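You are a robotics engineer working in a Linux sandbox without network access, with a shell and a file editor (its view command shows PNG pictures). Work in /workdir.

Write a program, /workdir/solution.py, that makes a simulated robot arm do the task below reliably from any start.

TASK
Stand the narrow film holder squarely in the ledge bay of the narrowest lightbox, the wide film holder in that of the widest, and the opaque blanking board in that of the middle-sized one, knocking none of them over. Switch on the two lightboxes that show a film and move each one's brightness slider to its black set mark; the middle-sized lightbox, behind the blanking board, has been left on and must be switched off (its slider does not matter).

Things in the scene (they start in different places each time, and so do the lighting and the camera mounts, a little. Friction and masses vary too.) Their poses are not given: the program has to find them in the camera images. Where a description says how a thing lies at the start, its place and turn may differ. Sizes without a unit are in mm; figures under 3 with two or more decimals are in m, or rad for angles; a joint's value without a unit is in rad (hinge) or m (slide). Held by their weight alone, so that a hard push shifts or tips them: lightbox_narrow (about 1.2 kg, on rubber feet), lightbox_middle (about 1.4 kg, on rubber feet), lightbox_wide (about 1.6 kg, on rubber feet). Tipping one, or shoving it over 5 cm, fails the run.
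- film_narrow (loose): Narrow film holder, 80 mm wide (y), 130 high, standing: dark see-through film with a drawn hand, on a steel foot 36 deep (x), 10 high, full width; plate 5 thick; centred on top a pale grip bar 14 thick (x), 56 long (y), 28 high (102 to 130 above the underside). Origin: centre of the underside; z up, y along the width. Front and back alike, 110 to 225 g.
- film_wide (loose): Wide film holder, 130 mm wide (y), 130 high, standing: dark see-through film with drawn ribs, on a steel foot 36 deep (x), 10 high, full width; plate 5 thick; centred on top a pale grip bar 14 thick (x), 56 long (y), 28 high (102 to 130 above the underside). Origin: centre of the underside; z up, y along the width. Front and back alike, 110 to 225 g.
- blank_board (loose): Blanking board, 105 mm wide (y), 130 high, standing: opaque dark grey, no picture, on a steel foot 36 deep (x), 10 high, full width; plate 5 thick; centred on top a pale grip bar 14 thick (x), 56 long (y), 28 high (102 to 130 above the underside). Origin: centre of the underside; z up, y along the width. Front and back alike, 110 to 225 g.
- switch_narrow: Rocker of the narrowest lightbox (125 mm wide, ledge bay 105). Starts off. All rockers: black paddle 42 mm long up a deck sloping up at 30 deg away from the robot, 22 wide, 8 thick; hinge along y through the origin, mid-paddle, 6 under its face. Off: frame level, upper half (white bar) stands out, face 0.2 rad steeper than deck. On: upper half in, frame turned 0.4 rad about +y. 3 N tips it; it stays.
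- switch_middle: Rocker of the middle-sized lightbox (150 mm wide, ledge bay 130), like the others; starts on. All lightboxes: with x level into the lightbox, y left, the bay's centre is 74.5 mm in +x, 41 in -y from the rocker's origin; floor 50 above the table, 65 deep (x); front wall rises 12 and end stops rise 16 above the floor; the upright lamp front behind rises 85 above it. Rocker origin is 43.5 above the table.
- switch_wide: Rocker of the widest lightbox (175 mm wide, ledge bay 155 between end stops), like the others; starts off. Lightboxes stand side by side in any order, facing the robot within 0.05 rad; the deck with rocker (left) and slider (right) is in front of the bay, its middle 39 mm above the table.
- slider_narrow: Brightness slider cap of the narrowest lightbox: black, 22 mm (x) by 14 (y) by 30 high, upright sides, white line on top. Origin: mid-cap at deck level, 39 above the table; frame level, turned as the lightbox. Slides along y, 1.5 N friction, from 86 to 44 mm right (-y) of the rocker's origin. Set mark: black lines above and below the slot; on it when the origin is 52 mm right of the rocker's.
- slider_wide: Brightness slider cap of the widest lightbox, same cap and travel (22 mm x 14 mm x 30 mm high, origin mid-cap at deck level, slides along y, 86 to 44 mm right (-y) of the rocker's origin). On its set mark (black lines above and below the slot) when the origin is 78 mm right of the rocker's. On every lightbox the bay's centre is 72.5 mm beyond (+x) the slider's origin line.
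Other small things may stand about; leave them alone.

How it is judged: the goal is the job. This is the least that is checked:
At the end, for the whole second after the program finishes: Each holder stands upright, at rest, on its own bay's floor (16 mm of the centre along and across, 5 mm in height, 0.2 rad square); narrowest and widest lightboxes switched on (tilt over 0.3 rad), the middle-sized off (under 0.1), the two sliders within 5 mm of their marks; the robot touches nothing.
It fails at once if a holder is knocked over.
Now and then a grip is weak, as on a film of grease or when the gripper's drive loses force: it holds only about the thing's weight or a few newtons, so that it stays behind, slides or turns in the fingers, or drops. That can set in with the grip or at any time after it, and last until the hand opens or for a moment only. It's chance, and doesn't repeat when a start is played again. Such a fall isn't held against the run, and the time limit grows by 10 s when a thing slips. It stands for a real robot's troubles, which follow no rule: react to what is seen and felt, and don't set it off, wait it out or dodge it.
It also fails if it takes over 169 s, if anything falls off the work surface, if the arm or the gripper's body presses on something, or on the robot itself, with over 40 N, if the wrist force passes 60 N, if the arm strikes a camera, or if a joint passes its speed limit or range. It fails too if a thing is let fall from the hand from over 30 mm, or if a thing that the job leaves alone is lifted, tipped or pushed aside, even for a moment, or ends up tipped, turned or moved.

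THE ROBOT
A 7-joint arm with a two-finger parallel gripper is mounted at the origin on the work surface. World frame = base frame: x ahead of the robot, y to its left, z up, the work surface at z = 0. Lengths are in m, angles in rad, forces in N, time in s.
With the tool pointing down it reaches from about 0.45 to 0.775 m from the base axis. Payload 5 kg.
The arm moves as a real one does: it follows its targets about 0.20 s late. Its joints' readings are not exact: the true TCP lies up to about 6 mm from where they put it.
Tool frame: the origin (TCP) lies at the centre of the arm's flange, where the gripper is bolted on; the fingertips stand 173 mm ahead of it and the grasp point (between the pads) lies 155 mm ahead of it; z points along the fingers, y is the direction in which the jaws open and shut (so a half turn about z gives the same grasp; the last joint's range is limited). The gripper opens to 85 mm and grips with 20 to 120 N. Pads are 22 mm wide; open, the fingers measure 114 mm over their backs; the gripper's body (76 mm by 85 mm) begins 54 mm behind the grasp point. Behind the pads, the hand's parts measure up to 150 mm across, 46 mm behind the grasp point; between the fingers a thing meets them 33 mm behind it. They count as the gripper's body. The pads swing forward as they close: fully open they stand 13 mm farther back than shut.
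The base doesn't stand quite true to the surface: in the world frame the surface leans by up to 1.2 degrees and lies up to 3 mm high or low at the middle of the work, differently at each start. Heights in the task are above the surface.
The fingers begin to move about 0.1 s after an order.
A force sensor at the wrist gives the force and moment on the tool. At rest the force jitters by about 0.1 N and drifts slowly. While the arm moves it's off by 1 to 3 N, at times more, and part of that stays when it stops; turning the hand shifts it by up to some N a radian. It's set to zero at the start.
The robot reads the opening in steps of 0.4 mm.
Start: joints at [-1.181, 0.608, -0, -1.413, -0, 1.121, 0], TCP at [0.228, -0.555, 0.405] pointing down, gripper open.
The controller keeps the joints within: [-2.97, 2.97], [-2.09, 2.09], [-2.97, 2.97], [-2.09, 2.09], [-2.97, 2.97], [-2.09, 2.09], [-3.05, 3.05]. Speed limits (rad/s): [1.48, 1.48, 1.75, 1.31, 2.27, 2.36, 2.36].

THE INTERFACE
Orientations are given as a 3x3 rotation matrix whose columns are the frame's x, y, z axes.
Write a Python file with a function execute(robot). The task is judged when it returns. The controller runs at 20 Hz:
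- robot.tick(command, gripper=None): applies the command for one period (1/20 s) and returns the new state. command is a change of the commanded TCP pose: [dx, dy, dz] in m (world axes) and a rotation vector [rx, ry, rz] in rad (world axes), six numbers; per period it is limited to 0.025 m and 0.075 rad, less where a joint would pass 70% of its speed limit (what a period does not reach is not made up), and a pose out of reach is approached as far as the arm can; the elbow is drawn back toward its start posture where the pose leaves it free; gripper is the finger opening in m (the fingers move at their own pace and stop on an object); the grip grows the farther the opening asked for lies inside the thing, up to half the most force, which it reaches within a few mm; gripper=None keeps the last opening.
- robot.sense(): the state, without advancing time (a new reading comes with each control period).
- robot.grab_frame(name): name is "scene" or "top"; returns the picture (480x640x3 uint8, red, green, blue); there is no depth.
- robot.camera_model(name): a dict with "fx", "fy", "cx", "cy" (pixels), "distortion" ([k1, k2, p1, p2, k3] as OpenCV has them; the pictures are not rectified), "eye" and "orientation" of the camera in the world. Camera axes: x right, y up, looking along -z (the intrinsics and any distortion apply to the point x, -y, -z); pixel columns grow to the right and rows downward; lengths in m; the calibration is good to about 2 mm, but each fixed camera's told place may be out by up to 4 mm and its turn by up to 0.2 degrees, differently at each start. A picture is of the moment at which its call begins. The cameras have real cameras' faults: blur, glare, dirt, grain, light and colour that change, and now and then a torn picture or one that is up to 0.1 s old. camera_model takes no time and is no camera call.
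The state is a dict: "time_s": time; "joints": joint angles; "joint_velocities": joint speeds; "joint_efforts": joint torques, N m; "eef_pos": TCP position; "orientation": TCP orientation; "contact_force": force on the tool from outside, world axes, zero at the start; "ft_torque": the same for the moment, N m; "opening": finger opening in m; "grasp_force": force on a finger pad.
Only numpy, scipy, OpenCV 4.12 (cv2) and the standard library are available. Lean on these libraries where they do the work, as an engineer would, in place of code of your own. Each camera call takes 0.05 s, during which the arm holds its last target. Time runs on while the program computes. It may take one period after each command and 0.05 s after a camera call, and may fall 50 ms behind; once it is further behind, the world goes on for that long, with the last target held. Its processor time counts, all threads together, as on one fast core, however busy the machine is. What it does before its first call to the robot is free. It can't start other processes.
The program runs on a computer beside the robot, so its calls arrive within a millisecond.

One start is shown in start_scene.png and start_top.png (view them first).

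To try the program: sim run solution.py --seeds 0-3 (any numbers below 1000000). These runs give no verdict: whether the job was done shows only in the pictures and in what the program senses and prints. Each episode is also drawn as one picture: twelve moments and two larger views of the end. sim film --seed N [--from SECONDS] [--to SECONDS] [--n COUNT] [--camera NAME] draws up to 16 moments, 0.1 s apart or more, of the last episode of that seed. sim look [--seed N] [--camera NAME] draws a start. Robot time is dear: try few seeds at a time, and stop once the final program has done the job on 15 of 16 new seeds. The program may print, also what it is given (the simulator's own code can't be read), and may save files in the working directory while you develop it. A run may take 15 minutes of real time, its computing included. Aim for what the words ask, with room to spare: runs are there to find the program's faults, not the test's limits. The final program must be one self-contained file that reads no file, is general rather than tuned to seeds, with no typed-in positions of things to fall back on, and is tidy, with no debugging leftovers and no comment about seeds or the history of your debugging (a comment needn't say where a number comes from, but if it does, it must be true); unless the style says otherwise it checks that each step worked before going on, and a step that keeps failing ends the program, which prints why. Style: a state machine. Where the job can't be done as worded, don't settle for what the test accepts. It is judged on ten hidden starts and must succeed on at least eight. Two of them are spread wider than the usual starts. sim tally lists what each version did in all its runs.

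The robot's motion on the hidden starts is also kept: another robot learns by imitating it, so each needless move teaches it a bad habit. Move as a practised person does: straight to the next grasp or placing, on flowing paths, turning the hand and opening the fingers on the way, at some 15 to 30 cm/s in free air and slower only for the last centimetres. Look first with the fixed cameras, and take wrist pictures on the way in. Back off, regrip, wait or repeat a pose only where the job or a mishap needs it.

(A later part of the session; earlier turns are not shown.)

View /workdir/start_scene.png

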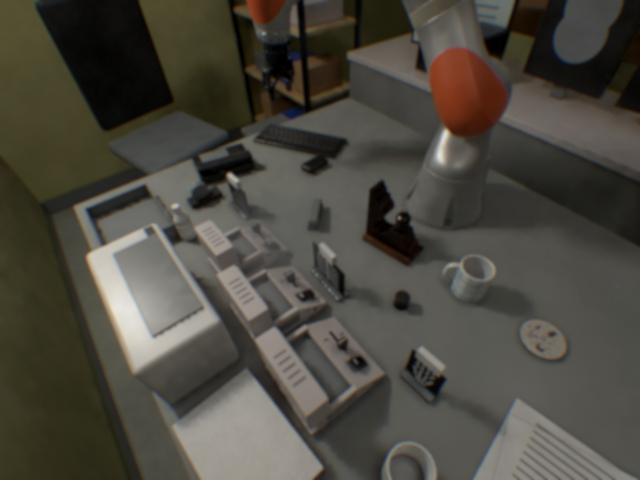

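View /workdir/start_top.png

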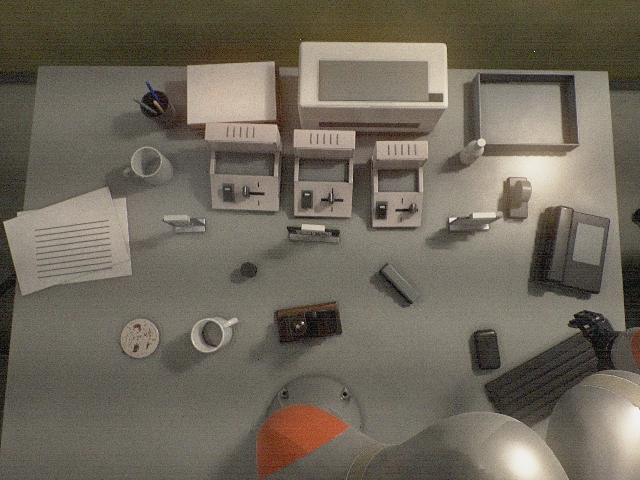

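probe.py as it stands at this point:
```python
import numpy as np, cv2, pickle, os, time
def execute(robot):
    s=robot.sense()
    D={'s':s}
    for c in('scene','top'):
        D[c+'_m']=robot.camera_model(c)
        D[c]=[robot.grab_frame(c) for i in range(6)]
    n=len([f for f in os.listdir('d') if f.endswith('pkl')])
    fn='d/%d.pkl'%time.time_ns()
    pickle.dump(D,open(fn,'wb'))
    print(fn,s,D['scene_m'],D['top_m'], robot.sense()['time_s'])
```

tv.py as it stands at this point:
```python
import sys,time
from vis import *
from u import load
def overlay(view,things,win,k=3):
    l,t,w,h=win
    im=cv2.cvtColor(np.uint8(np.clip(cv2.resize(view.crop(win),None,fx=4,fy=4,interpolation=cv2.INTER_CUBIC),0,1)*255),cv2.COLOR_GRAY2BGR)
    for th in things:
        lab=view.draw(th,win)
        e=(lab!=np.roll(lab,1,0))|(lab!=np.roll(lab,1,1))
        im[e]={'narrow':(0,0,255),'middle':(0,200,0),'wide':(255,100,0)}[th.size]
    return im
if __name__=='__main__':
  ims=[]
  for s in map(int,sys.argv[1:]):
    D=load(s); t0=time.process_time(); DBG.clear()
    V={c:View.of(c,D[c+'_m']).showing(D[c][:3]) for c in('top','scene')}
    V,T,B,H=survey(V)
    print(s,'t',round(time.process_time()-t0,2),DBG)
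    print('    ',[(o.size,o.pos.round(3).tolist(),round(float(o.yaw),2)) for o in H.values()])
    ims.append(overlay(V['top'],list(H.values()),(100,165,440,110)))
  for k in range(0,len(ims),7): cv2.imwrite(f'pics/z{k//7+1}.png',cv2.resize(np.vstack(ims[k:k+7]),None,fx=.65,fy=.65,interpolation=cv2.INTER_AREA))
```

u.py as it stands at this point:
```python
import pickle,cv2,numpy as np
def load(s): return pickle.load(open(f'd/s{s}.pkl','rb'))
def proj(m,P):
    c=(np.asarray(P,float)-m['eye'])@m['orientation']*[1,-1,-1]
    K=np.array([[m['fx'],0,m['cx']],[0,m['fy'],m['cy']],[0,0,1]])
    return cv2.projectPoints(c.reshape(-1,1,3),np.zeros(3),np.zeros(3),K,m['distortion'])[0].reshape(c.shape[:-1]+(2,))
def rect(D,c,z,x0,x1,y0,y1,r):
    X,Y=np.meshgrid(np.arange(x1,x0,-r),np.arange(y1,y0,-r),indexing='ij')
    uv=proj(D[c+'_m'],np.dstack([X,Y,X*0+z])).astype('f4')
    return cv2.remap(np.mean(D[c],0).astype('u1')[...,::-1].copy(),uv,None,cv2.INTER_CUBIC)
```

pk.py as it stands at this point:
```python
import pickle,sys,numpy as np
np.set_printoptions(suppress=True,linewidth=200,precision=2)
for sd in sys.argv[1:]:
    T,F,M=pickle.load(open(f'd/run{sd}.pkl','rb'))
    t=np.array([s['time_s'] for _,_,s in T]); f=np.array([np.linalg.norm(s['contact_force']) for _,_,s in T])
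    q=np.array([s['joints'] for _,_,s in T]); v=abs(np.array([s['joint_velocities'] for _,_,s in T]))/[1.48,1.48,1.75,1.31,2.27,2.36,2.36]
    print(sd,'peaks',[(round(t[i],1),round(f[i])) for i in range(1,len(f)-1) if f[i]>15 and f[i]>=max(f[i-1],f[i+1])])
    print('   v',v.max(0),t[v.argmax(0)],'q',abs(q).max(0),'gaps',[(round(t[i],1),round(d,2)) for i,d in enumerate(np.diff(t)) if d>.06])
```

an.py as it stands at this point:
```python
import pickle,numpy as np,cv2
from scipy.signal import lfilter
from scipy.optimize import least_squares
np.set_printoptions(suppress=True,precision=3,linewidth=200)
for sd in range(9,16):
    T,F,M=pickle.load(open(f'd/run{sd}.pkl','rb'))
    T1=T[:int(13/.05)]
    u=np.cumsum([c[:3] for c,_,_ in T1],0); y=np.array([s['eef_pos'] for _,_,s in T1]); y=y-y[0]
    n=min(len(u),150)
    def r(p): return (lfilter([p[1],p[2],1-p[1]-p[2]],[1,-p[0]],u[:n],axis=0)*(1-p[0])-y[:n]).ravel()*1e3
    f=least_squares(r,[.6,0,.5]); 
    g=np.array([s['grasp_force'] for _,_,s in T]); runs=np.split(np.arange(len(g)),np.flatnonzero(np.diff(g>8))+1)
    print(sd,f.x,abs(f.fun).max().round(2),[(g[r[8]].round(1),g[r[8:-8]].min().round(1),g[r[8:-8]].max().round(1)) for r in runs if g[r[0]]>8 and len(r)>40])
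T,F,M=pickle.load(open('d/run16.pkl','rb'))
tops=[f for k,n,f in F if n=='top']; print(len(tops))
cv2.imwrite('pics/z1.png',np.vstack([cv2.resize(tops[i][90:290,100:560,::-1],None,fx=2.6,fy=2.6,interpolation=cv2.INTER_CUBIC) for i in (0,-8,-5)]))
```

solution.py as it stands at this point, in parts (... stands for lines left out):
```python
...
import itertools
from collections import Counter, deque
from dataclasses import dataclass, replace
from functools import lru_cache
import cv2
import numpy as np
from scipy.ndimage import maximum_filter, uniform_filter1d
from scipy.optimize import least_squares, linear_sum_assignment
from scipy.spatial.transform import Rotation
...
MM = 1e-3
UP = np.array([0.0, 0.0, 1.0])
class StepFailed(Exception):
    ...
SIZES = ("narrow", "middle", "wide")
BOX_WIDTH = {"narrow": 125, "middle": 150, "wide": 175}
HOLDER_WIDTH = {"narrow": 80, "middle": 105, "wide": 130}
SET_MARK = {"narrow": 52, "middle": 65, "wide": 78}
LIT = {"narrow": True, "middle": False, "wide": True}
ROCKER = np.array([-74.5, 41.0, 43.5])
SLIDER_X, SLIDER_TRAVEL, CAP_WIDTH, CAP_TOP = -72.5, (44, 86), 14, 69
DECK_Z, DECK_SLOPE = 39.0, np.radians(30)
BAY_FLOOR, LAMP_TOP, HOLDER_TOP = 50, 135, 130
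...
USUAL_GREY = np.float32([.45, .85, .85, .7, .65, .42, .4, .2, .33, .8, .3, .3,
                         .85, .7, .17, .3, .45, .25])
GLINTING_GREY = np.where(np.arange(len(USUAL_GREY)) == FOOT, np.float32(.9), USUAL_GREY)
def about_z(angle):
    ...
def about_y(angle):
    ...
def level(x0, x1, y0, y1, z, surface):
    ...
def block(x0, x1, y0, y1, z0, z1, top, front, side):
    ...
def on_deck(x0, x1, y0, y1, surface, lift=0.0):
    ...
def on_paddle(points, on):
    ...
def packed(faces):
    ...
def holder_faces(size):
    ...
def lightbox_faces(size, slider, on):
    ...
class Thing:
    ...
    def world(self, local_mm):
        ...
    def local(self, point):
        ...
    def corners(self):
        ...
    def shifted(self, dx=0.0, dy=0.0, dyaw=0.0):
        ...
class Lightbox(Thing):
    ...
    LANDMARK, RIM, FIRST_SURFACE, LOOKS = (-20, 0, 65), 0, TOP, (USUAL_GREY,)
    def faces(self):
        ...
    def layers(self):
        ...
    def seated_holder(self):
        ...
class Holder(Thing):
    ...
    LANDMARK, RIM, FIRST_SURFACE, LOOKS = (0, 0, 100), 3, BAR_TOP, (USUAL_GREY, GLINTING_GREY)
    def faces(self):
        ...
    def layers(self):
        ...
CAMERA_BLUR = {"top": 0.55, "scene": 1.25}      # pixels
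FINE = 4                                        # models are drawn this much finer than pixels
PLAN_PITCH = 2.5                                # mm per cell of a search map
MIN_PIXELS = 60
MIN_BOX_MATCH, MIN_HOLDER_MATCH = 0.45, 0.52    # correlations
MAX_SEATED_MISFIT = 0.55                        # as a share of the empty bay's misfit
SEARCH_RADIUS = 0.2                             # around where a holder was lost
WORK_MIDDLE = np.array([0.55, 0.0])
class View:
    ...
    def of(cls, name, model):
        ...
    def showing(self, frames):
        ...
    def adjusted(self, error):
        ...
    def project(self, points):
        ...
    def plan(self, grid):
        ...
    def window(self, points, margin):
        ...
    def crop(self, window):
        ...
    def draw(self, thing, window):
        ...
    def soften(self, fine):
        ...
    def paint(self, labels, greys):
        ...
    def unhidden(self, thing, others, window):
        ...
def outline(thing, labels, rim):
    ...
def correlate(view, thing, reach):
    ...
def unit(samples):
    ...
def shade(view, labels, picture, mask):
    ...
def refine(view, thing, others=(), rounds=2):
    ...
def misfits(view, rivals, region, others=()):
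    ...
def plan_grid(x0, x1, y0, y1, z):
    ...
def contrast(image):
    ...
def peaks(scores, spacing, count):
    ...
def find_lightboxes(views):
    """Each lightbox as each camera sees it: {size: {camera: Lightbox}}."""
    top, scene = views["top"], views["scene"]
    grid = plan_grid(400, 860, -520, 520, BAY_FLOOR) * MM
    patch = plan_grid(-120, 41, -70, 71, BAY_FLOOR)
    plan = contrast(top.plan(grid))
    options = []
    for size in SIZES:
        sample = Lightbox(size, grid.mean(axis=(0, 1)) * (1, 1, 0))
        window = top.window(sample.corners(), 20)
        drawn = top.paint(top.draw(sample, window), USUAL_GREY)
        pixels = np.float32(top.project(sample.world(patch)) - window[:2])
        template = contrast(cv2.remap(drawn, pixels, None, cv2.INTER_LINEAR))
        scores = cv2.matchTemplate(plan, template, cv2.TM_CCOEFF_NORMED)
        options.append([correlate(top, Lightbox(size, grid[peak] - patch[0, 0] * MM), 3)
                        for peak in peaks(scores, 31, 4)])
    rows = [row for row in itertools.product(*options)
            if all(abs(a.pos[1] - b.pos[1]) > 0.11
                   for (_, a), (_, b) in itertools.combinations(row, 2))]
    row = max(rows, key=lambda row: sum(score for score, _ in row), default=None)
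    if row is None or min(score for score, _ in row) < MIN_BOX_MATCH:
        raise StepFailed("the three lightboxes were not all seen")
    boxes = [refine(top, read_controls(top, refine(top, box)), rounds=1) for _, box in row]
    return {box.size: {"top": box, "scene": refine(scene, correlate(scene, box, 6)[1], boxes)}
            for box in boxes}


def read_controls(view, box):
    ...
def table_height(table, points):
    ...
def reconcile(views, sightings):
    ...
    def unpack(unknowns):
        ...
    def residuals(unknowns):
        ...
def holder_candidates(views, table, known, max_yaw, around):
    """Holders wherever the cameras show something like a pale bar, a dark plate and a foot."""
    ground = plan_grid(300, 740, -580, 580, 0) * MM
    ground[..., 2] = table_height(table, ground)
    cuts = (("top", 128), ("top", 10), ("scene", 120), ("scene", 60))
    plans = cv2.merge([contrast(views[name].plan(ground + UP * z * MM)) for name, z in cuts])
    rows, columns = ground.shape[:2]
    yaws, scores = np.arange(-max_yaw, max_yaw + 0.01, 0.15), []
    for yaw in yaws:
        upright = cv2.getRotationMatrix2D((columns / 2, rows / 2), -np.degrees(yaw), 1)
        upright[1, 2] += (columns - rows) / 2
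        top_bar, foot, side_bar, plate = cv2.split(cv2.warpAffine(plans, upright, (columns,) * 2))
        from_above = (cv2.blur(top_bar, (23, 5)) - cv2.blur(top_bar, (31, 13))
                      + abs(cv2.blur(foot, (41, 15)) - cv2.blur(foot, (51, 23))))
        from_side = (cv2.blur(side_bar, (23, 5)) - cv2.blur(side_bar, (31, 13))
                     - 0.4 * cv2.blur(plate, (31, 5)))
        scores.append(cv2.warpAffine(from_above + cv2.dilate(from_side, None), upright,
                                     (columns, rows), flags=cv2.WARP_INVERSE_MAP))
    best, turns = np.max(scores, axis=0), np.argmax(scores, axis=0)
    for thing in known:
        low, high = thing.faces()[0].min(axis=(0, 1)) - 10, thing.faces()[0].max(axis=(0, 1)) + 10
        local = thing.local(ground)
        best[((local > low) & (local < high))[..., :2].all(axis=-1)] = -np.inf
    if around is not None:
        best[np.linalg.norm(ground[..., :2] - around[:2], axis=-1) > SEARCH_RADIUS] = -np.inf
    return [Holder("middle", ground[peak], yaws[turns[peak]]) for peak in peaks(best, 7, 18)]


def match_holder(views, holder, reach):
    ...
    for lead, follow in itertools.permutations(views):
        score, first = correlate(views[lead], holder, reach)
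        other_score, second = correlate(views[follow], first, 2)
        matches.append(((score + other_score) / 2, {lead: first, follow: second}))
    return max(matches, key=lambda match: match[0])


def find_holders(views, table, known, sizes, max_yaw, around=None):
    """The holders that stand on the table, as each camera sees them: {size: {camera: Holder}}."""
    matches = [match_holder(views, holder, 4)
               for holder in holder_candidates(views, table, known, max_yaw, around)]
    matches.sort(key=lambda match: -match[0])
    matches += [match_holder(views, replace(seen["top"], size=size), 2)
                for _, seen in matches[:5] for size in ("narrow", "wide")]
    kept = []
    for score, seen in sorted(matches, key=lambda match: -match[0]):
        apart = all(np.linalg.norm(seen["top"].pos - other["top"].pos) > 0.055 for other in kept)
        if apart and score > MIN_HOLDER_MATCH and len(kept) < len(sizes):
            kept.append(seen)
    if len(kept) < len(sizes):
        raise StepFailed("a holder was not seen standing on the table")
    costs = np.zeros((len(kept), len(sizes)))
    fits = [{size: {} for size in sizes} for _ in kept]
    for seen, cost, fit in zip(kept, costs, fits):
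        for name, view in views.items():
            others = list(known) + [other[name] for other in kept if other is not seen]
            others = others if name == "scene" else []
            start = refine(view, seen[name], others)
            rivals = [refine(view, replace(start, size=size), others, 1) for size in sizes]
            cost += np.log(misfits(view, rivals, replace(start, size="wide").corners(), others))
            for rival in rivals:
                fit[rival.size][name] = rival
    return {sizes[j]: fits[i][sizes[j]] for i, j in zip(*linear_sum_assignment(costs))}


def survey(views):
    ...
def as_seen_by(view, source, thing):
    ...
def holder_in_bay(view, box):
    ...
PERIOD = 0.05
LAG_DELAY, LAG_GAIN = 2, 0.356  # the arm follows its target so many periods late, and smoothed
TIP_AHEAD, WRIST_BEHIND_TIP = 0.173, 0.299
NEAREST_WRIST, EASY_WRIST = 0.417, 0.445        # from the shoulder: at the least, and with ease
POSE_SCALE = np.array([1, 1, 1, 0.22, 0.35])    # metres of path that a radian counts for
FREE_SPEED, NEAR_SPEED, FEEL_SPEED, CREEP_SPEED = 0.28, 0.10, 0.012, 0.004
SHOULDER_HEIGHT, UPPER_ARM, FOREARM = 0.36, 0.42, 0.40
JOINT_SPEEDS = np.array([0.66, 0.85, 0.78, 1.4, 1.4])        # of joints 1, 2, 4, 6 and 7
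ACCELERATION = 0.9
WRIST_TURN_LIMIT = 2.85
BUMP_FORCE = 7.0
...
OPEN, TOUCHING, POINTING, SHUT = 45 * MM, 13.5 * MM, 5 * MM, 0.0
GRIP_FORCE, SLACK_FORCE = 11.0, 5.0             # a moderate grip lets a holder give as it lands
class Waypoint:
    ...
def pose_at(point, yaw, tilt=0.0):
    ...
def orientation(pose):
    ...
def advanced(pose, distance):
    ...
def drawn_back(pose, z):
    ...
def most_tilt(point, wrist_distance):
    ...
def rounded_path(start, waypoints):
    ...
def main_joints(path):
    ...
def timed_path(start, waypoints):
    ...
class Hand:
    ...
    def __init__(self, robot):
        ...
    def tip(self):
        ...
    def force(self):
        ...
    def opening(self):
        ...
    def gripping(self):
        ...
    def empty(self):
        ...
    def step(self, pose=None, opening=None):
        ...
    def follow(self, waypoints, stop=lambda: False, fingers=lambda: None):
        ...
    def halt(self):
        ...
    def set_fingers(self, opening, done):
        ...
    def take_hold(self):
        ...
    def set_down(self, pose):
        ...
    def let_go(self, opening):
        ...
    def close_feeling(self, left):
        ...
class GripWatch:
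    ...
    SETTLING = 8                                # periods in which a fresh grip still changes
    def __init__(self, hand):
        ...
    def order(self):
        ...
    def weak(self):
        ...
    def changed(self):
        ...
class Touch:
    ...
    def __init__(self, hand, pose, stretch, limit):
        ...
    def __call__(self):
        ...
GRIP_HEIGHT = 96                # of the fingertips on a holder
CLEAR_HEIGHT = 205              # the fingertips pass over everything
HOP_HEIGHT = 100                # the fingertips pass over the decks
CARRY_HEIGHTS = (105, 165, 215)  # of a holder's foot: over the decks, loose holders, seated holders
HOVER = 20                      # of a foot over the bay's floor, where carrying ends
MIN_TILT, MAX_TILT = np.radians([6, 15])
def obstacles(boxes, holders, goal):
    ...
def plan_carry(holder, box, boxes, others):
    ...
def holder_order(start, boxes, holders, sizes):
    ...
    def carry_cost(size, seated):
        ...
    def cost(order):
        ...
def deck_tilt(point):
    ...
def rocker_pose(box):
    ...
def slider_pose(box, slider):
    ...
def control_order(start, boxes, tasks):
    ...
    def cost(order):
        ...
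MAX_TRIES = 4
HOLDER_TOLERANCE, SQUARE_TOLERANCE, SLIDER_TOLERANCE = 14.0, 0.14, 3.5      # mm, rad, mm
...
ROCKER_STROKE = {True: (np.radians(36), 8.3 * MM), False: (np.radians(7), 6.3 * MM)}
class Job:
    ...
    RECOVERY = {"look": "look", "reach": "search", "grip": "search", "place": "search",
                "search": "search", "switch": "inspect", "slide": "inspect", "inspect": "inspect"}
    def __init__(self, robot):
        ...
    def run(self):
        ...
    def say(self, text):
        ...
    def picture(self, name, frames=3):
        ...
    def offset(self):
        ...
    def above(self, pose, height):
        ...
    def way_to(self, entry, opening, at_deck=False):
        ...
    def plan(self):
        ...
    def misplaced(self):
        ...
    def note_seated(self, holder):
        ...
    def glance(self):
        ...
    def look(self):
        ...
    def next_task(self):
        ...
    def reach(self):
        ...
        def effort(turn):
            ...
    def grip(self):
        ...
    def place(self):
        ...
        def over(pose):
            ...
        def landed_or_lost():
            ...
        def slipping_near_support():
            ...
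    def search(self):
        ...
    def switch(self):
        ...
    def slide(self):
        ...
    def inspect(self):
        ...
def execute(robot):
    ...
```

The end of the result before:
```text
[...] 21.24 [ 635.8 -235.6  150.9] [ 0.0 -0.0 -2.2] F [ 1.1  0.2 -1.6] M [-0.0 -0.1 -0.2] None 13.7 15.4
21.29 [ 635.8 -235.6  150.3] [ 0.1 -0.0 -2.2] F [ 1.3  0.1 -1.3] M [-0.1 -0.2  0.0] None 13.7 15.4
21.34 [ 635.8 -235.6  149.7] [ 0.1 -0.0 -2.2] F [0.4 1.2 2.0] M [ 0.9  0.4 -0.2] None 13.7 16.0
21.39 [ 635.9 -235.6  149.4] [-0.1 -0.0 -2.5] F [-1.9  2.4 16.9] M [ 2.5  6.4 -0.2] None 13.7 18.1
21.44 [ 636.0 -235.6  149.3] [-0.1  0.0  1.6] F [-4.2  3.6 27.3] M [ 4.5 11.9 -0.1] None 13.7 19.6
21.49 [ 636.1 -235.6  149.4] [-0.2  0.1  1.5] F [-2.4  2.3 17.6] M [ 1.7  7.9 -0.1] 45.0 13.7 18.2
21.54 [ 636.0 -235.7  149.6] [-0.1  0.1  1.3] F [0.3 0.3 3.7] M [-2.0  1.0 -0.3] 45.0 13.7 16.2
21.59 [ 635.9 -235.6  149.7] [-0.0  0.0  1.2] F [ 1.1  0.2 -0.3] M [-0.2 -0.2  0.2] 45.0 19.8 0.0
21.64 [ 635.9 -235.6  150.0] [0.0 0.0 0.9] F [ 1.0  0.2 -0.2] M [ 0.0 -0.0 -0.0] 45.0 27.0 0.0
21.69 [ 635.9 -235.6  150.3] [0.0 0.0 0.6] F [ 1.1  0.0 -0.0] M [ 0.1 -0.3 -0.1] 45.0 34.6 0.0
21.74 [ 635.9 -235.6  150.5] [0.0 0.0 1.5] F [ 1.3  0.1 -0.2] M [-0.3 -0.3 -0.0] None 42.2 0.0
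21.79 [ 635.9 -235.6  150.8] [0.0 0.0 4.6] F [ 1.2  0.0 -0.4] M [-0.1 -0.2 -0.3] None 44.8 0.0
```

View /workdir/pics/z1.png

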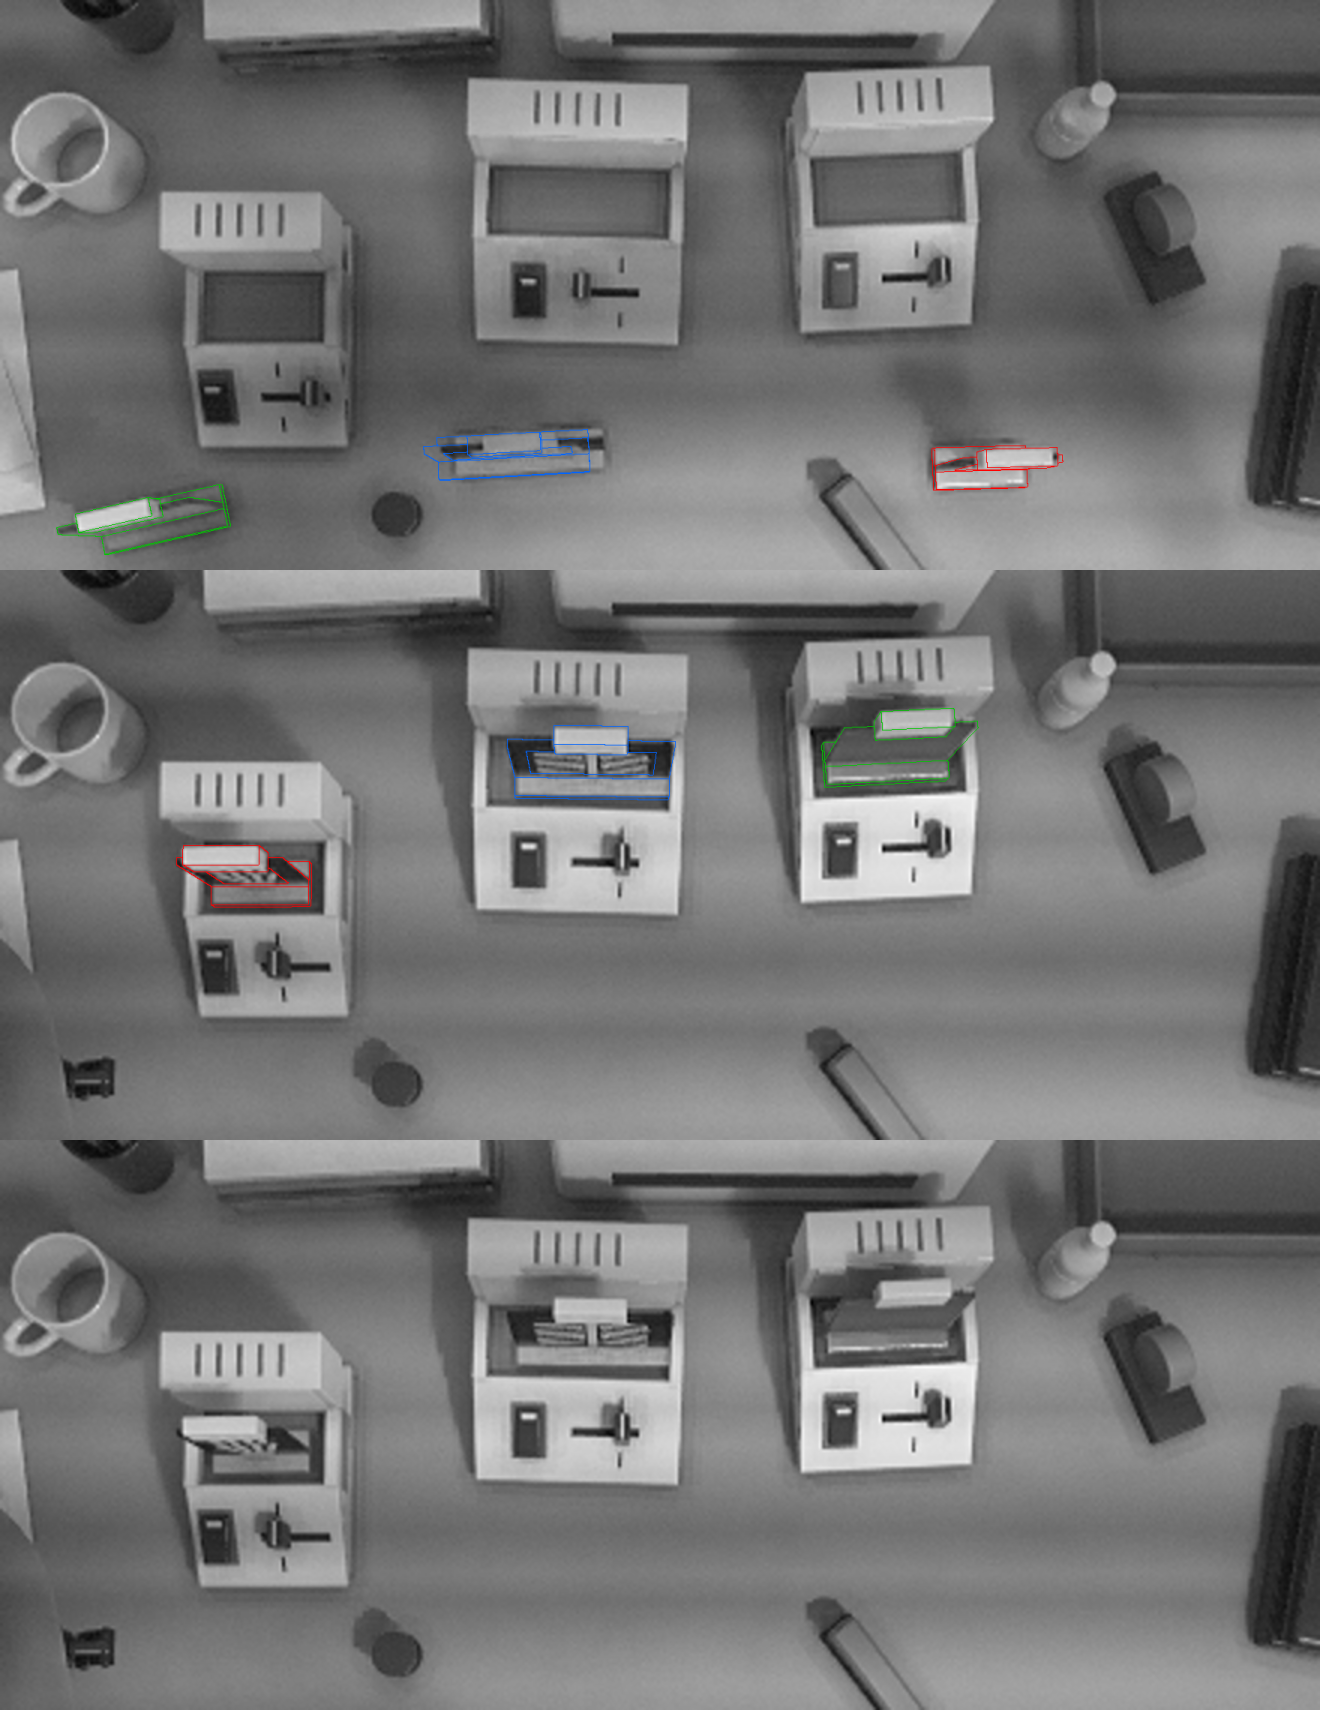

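```bash
cd /workdir; python3 - <<'E'
t=open('solution.py').read()
def rep(a,b):
    global t
    assert a in t,a
    t=t.replace(a,b)
rep('''            rivals = [refine(view, replace(start, size=size), others, 1) for size in sizes]
''','''            rivals = [fit_as(view, start, size, others) for size in sizes]
''')
rep('''def find_holders(''','''def fit_as(view, holder, size, others):
    """Fit a holder as one of some size. A fit of another size may have lined up one end only."""
    tries = [replace(holder, size=size, pos=holder.world((0, along, 0))) for along in range(-12, 13, 6)]
    region = replace(holder, size="wide").corners()
    return refine(view, tries[misfits(view, tries, region, others).argmin()], others)


def find_holders(''')
rep('plan_grid(400, 860,','plan_grid(330, 820,')
rep('plan_grid(300, 740, -580, 580, 0)','plan_grid(250, 720, -610, 610, 0)')
rep('''    if around is not None:
''','''    best[np.hypot(ground[..., 0], ground[..., 1]) < 0.37] = -np.inf         # out of reach
    if around is not None:
''')
open('solution.py','w').write(t)
E
sed -i 's/range(6)/range(3)/; s/print(fn,.*/print(fn)/' probe.py; sim run probe.py --seeds 100-131 > p.log; python3 - <<'E'
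import re,os
t=open('p.log').read()
for s,f in re.findall(r'seed (\d+):.*?(d/\d+\.pkl)',t,re.S): os.rename(f,f'd/s{s}.pkl')
E
cat > tv.py <<'E'
import pickle,sys,os,time,solution
from solution import *
def overlay(view,things,win):
    im=cv2.cvtColor(np.uint8(np.clip(cv2.resize(view.crop(win),None,fx=4,fy=4,interpolation=cv2.INTER_CUBIC),0,1)*255),cv2.COLOR_GRAY2BGR)
    for th in things:
        lab=view.draw(th,win)
        e=(lab!=np.roll(lab,1,0))|(lab!=np.roll(lab,1,1))
        im[e]={'narrow':(0,0,255),'middle':(0,200,0),'wide':(255,100,0)}[th.size]
    return im
lsa=solution.linear_sum_assignment; info={}
def spy(c):
    v=sorted(c[range(3),p].sum() for p in map(list,itertools.permutations(range(3)))); info['m']=v[1]-v[0]; return lsa(c)
solution.linear_sum_assignment=spy
ls=solution.least_squares
def spy2(*a,**k):
    f=ls(*a,**k); info['r']=abs(f.fun[15:]).max(); return f
solution.least_squares=spy2
tiles=[]
for sd in sys.argv[1:]:
    if os.path.exists(f'd/s{sd}.pkl'):
        D=pickle.load(open(f'd/s{sd}.pkl','rb')); V={c:View.of(c,D[c+'_m']).showing(D[c][:3]) for c in('top','scene')}
    else:
        T,F,M=pickle.load(open(f'd/run{sd}.pkl','rb')); V={c:View.of(c,M[c]).showing([f for k,n,f in F if n==c][:3]) for c in('top','scene')}
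    t0=time.process_time()
    try: V,Tb,B,H=survey(V)
    except StepFailed as e: print(sd,'FAIL',e); continue
    print(sd,'t%.1f margin %.2f res %.1f'%(time.process_time()-t0,info['m'],info['r']),[round(match_holder(V,H[s],1)[0],2) for s in SIZES],[(b.slider,int(b.on),int(b.pos[0]*1e3),int(b.pos[1]*1e3)) for b in B.values()],[(int(h.pos[0]*1e3),int(h.pos[1]*1e3),round(float(h.yaw),1)) for h in H.values()])
    row=[]
    for s in SIZES:
        u,v=V['top'].project(H[s].world((0,0,60))).astype(int); row.append(overlay(V['top'],[H[s]],(u-38,v-21,76,42)))
    row=np.hstack(row); cv2.putText(row,sd,(0,20),0,.8,(0,255,255),2); tiles.append(row)
if len(tiles)%2: tiles.append(tiles[0]*0)
cv2.imwrite('pics/z1.png',cv2.resize(np.vstack([np.hstack(tiles[i:i+2]) for i in range(0,len(tiles),2)]),None,fx=.7,fy=.7,interpolation=cv2.INTER_AREA))
E
export OMP_NUM_THREADS=1 OPENBLAS_NUM_THREADS=1;python3 tv.py $(seq 0 23) | sed 's/np.float64//g' | cut -c1-60; python3 tv.py 20 $(seq 100 131) | sed 's/np.float64//g'
```

View /workdir/pics/z1.png

```text
0 t1.1 margin 0.82 res 0.8 [0.78, 0.75, 0.84] [(72.5, 0, 629
1 t1.1 margin 0.89 res 2.2 [0.77, 0.82, 0.78] [(83.0, 0, 649
2 t1.0 margin 1.32 res 0.5 [0.81, 0.83, 0.83] [(76.5, 0, 628
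3 t0.9 margin 1.21 res 1.5 [0.77, 0.82, 0.87] [(75.5, 0, 646
4 t0.9 margin 1.17 res 1.6 [0.81, 0.71, 0.86] [(72.5, 0, 638
5 t0.9 margin 1.73 res 1.0 [0.84, 0.82, 0.89] [(73.0, 0, 605
6 t1.0 margin 0.35 res 0.6 [0.9, 0.67, 0.84] [(83.0, 0, 633,
7 t0.9 margin 0.95 res 0.7 [0.85, 0.78, 0.86] [(73.0, 0, 620
8 t1.0 margin 0.88 res 1.8 [0.89, 0.67, 0.71] [(80.5, 0, 628
9 t1.1 margin 1.30 res 1.0 [0.82, 0.82, 0.77] [(72.5, 0, 605
10 t0.9 margin 1.78 res 0.7 [0.9, 0.78, 0.76] [(78.0, 0, 623
11 t1.0 margin 1.15 res 0.4 [0.72, 0.7, 0.74] [(74.5, 0, 640
12 t1.0 margin 1.52 res 1.5 [0.82, 0.85, 0.74] [(79.5, 0, 61
13 t1.0 margin 1.89 res 1.4 [0.83, 0.85, 0.78] [(77.0, 0, 61
14 t1.0 margin 1.09 res 0.5 [0.88, 0.85, 0.77] [(83.5, 0, 61
15 t1.0 margin 1.87 res 0.8 [0.75, 0.87, 0.78] [(82.5, 0, 61
16 t1.0 margin 2.06 res 0.4 [0.76, 0.88, 0.82] [(80.0, 0, 53
17 t1.1 margin 0.95 res 2.6 [0.74, 0.76, 0.75] [(84.5, 0, 60
18 t1.0 margin 1.02 res 1.7 [0.73, 0.81, 0.78] [(78.5, 0, 59
19 t1.0 margin 1.71 res 5.2 [0.84, 0.75, 0.89] [(80.5, 0, 60
20 t0.9 margin 1.50 res 2.2 [0.72, 0.84, 0.72] [(81.0, 0, 53
21 t0.9 margin 1.34 res 0.8 [0.81, 0.53, 0.82] [(79.5, 0, 58
22 t1.0 margin 1.34 res 0.5 [0.84, 0.79, 0.77] [(78.5, 0, 65
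23 t1.0 margin 1.79 res 1.1 [0.86, 0.76, 0.82] [(81.5, 0, 60
20 t1.1 margin 1.50 res 2.2 [0.72, 0.84, 0.72] [(81.0, 0, 532, 289), (83.5, 1, 635, -235), (44.0, 0, 622, 25)] [(357, 382, 0.2), (401, -324, 0.0), (413, 69, 0.1)]
100 t1.0 margin 1.88 res 0.5 [0.77, 0.78, 0.83] [(80.5, 0, 636, -215), (60.0, 1, 653, 186), (56.5, 0, 626, -19)] [(567, 378, -0.0), (425, -5, 0.2), (536, -379, 0.4)]
101 t1.0 margin 0.62 res 1.1 [0.88, 0.8, 0.75] [(79.0, 0, 658, -186), (50.5, 1, 633, -1), (44.0, 0, 656, 189)] [(499, 309, -0.2), (453, -93, 0.2), (570, -355, 0.1)]
102 t1.0 margin 0.86 res 1.3 [0.86, 0.8, 0.77] [(78.5, 0, 607, -58), (64.0, 1, 570, -226), (52.0, 0, 630, 155)] [(455, 401, 0.5), (409, -98, 0.0), (393, -419, 0.4)]
103 t1.0 margin 0.52 res 3.3 [0.79, 0.74, 0.81] [(85.0, 0, 608, -267), (87.0, 1, 644, 154), (58.0, 0, 594, -84)] [(420, 47, -0.4), (358, -313, 0.0), (458, 294, -0.4)]
104 t1.0 margin 1.29 res 0.4 [0.82, 0.82, 0.89] [(74.0, 0, 579, 299), (49.5, 1, 624, -101), (47.0, 0, 607, 117)] [(394, 352, 0.1), (476, -291, -0.1), (420, -122, 0.0)]
105 t1.0 margin 0.98 res 0.7 [0.74, 0.77, 0.79] [(81.0, 0, 636, 1), (59.0, 1, 602, 205), (53.0, 0, 634, -196)] [(446, 13, -0.4), (511, 404, 0.3), (509, -418, -0.1)]
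106 t1.0 margin 1.09 res 1.3 [0.89, 0.78, 0.72] [(80.0, 0, 653, -273), (80.5, 1, 556, 180), (45.5, 0, 610, -47)] [(485, -351, 0.3), (418, -38, -0.3), (473, 370, -0.4)]
107 t1.0 margin 1.58 res 0.9 [0.73, 0.82, 0.77] [(84.0, 0, 599, -245), (61.5, 1, 646, -64), (53.5, 0, 574, 118)] [(513, 322, -0.0), (423, -59, -0.1), (443, -411, -0.3)]
108 t1.1 margin 0.90 res 7.2 [0.83, 0.77, 0.86] [(73.5, 0, 629, -119), (74.5, 1, 577, 78), (51.0, 0, 634, 292)] [(462, -315, -0.1), (398, -134, -0.4), (485, 421, -0.4)]
109 t1.0 margin 0.80 res 1.3 [0.9, 0.69, 0.82] [(76.0, 0, 629, -230), (71.5, 1, 642, 190), (47.0, 0, 640, -38)] [(485, 303, -0.2), (449, 20, -0.3), (511, -407, -0.0)]
110 t1.0 margin 1.98 res 1.0 [0.86, 0.82, 0.76] [(75.5, 0, 615, -194), (72.5, 1, 649, 186), (44.5, 0, 629, 1)] [(524, 353, -0.3), (462, 22, -0.1), (535, -355, 0.4)]
111 t1.0 margin 1.91 res 0.6 [0.7, 0.87, 0.77] [(82.5, 0, 630, -257), (48.5, 1, 586, 179), (52.0, 0, 644, -47)] [(503, 371, 0.2), (466, -96, 0.1), (499, -454, 0.3)]
112 t1.0 margin 1.02 res 0.9 [0.87, 0.72, 0.84] [(75.5, 0, 608, 146), (69.5, 1, 582, -281), (50.5, 0, 604, -53)] [(435, -109, 0.3), (372, -408, -0.3), (411, 324, 0.2)]
113 t1.0 margin 1.26 res 1.3 [0.91, 0.67, 0.83] [(79.0, 0, 655, -29), (55.5, 1, 586, -198), (45.0, 0, 622, 184)] [(460, 49, 0.3), (526, 380, 0.3), (505, -383, -0.5)]
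114 t1.1 margin 1.77 res 0.7 [0.75, 0.79, 0.83] [(85.0, 0, 638, -39), (44.0, 1, 615, 183), (46.0, 0, 596, -261)] [(428, 45, 0.7), (530, 382, -0.0), (506, -462, -0.4)]
115 t1.1 margin 0.82 res 9.8 [0.88, 0.85, 0.76] [(78.5, 0, 630, 92), (48.0, 1, 617, -203), (57.5, 0, 640, 289)] [(443, 7, 0.1), (403, 280, 0.1), (543, -400, -0.4)]
116 t1.0 margin 1.60 res 0.5 [0.86, 0.75, 0.8] [(74.5, 0, 649, -175), (73.0, 1, 639, 1), (52.0, 0, 629, 190)] [(476, -317, 0.6), (538, 380, 0.0), (431, -67, -0.4)]
117 t1.0 margin 0.93 res 1.7 [0.81, 0.61, 0.81] [(76.0, 0, 641, 205), (54.0, 1, 609, 20), (57.0, 0, 601, -191)] [(484, 300, -0.0), (432, 33, -0.1), (462, -382, -0.4)]
118 t1.0 margin 1.15 res 0.8 [0.73, 0.76, 0.82] [(77.0, 0, 647, 181), (60.0, 1, 633, 5), (56.0, 0, 621, -184)] [(493, -462, 0.1), (419, -6, 0.5), (515, 319, -0.3)]
119 t1.0 margin 0.71 res 0.6 [0.67, 0.67, 0.83] [(72.5, 0, 613, 54), (80.5, 1, 647, 272), (46.5, 0, 603, -211)] [(485, 364, -0.2), (400, -259, 0.1), (410, -88, -0.5)]
120 t1.0 margin 1.49 res 0.6 [0.76, 0.77, 0.82] [(74.0, 0, 606, 169), (80.5, 1, 648, 0), (52.5, 0, 657, -185)] [(450, 17, 0.3), (546, 325, -0.6), (500, -269, 0.1)]
121 t1.0 margin 1.33 res 0.7 [0.87, 0.67, 0.85] [(77.0, 0, 627, 181), (74.0, 1, 627, 0), (57.0, 0, 615, -197)] [(431, 97, 0.2), (542, 373, -0.2), (514, -489, -0.3)]
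122 t1.0 margin 1.43 res 0.5 [0.79, 0.59, 0.85] [(73.5, 0, 577, -300), (53.0, 1, 651, 206), (57.5, 0, 622, -113)] [(468, 98, 0.4), (498, 348, -0.2), (506, -443, -0.3)]
123 t0.9 margin 1.58 res 1.5 [0.76, 0.85, 0.82] [(76.0, 0, 596, 268), (60.0, 1, 656, 61), (46.0, 0, 605, -206)] [(410, 100, -0.1), (445, 364, -0.5), (451, -481, 0.1)]
124 t1.0 margin 1.76 res 0.8 [0.68, 0.88, 0.83] [(83.0, 0, 659, 2), (53.0, 1, 600, 184), (42.5, 0, 621, -237)] [(531, 376, -0.1), (459, 9, -0.0), (409, -415, 0.2)]
125 t0.9 margin 0.96 res 0.8 [0.81, 0.81, 0.83] [(74.5, 0, 638, -45), (48.5, 1, 647, 134), (50.5, 0, 641, -244)] [(432, -170, -0.5), (374, -349, 0.1), (534, 314, -0.0)]
126 t1.0 margin 1.44 res 0.5 [0.79, 0.82, 0.79] [(72.5, 0, 618, 223), (77.0, 1, 619, -167), (46.0, 0, 653, 29)] [(531, 373, -0.3), (555, -350, 0.0), (485, 42, -0.1)]
127 t0.9 margin 1.09 res 1.2 [0.82, 0.85, 0.74] [(84.0, 0, 635, -188), (62.5, 1, 641, 212), (50.5, 0, 630, -3)] [(549, 379, 0.2), (531, -326, 0.1), (421, -35, -0.7)]
128 t1.0 margin 1.08 res 1.1 [0.83, 0.76, 0.77] [(82.5, 0, 621, -273), (70.0, 1, 637, 276), (52.5, 0, 651, 42)] [(561, 436, 0.5), (427, 54, -0.0), (405, -336, 0.5)]
129 t1.0 margin 1.73 res 1.2 [0.74, 0.82, 0.59] [(72.5, 0, 625, 6), (78.5, 1, 644, 191), (51.5, 0, 627, -204)] [(544, 394, 0.2), (452, 122, 0.4), (512, -461, -0.4)]
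130 t1.0 margin 3.12 res 3.9 [0.84, 0.83, 0.88] [(86.0, 0, 592, 221), (73.0, 1, 646, -190), (50.5, 0, 619, 18)] [(495, -347, -0.6), (424, 52, 0.0), (429, 375, 0.0)]
131 t1.0 margin 1.05 res 0.3 [0.69, 0.77, 0.87] [(74.5, 0, 638, -133), (81.5, 1, 620, 259), (47.0, 0, 644, 67)] [(453, 287, -0.0), (435, -51, -0.0), (562, -383, 0.2)]
```

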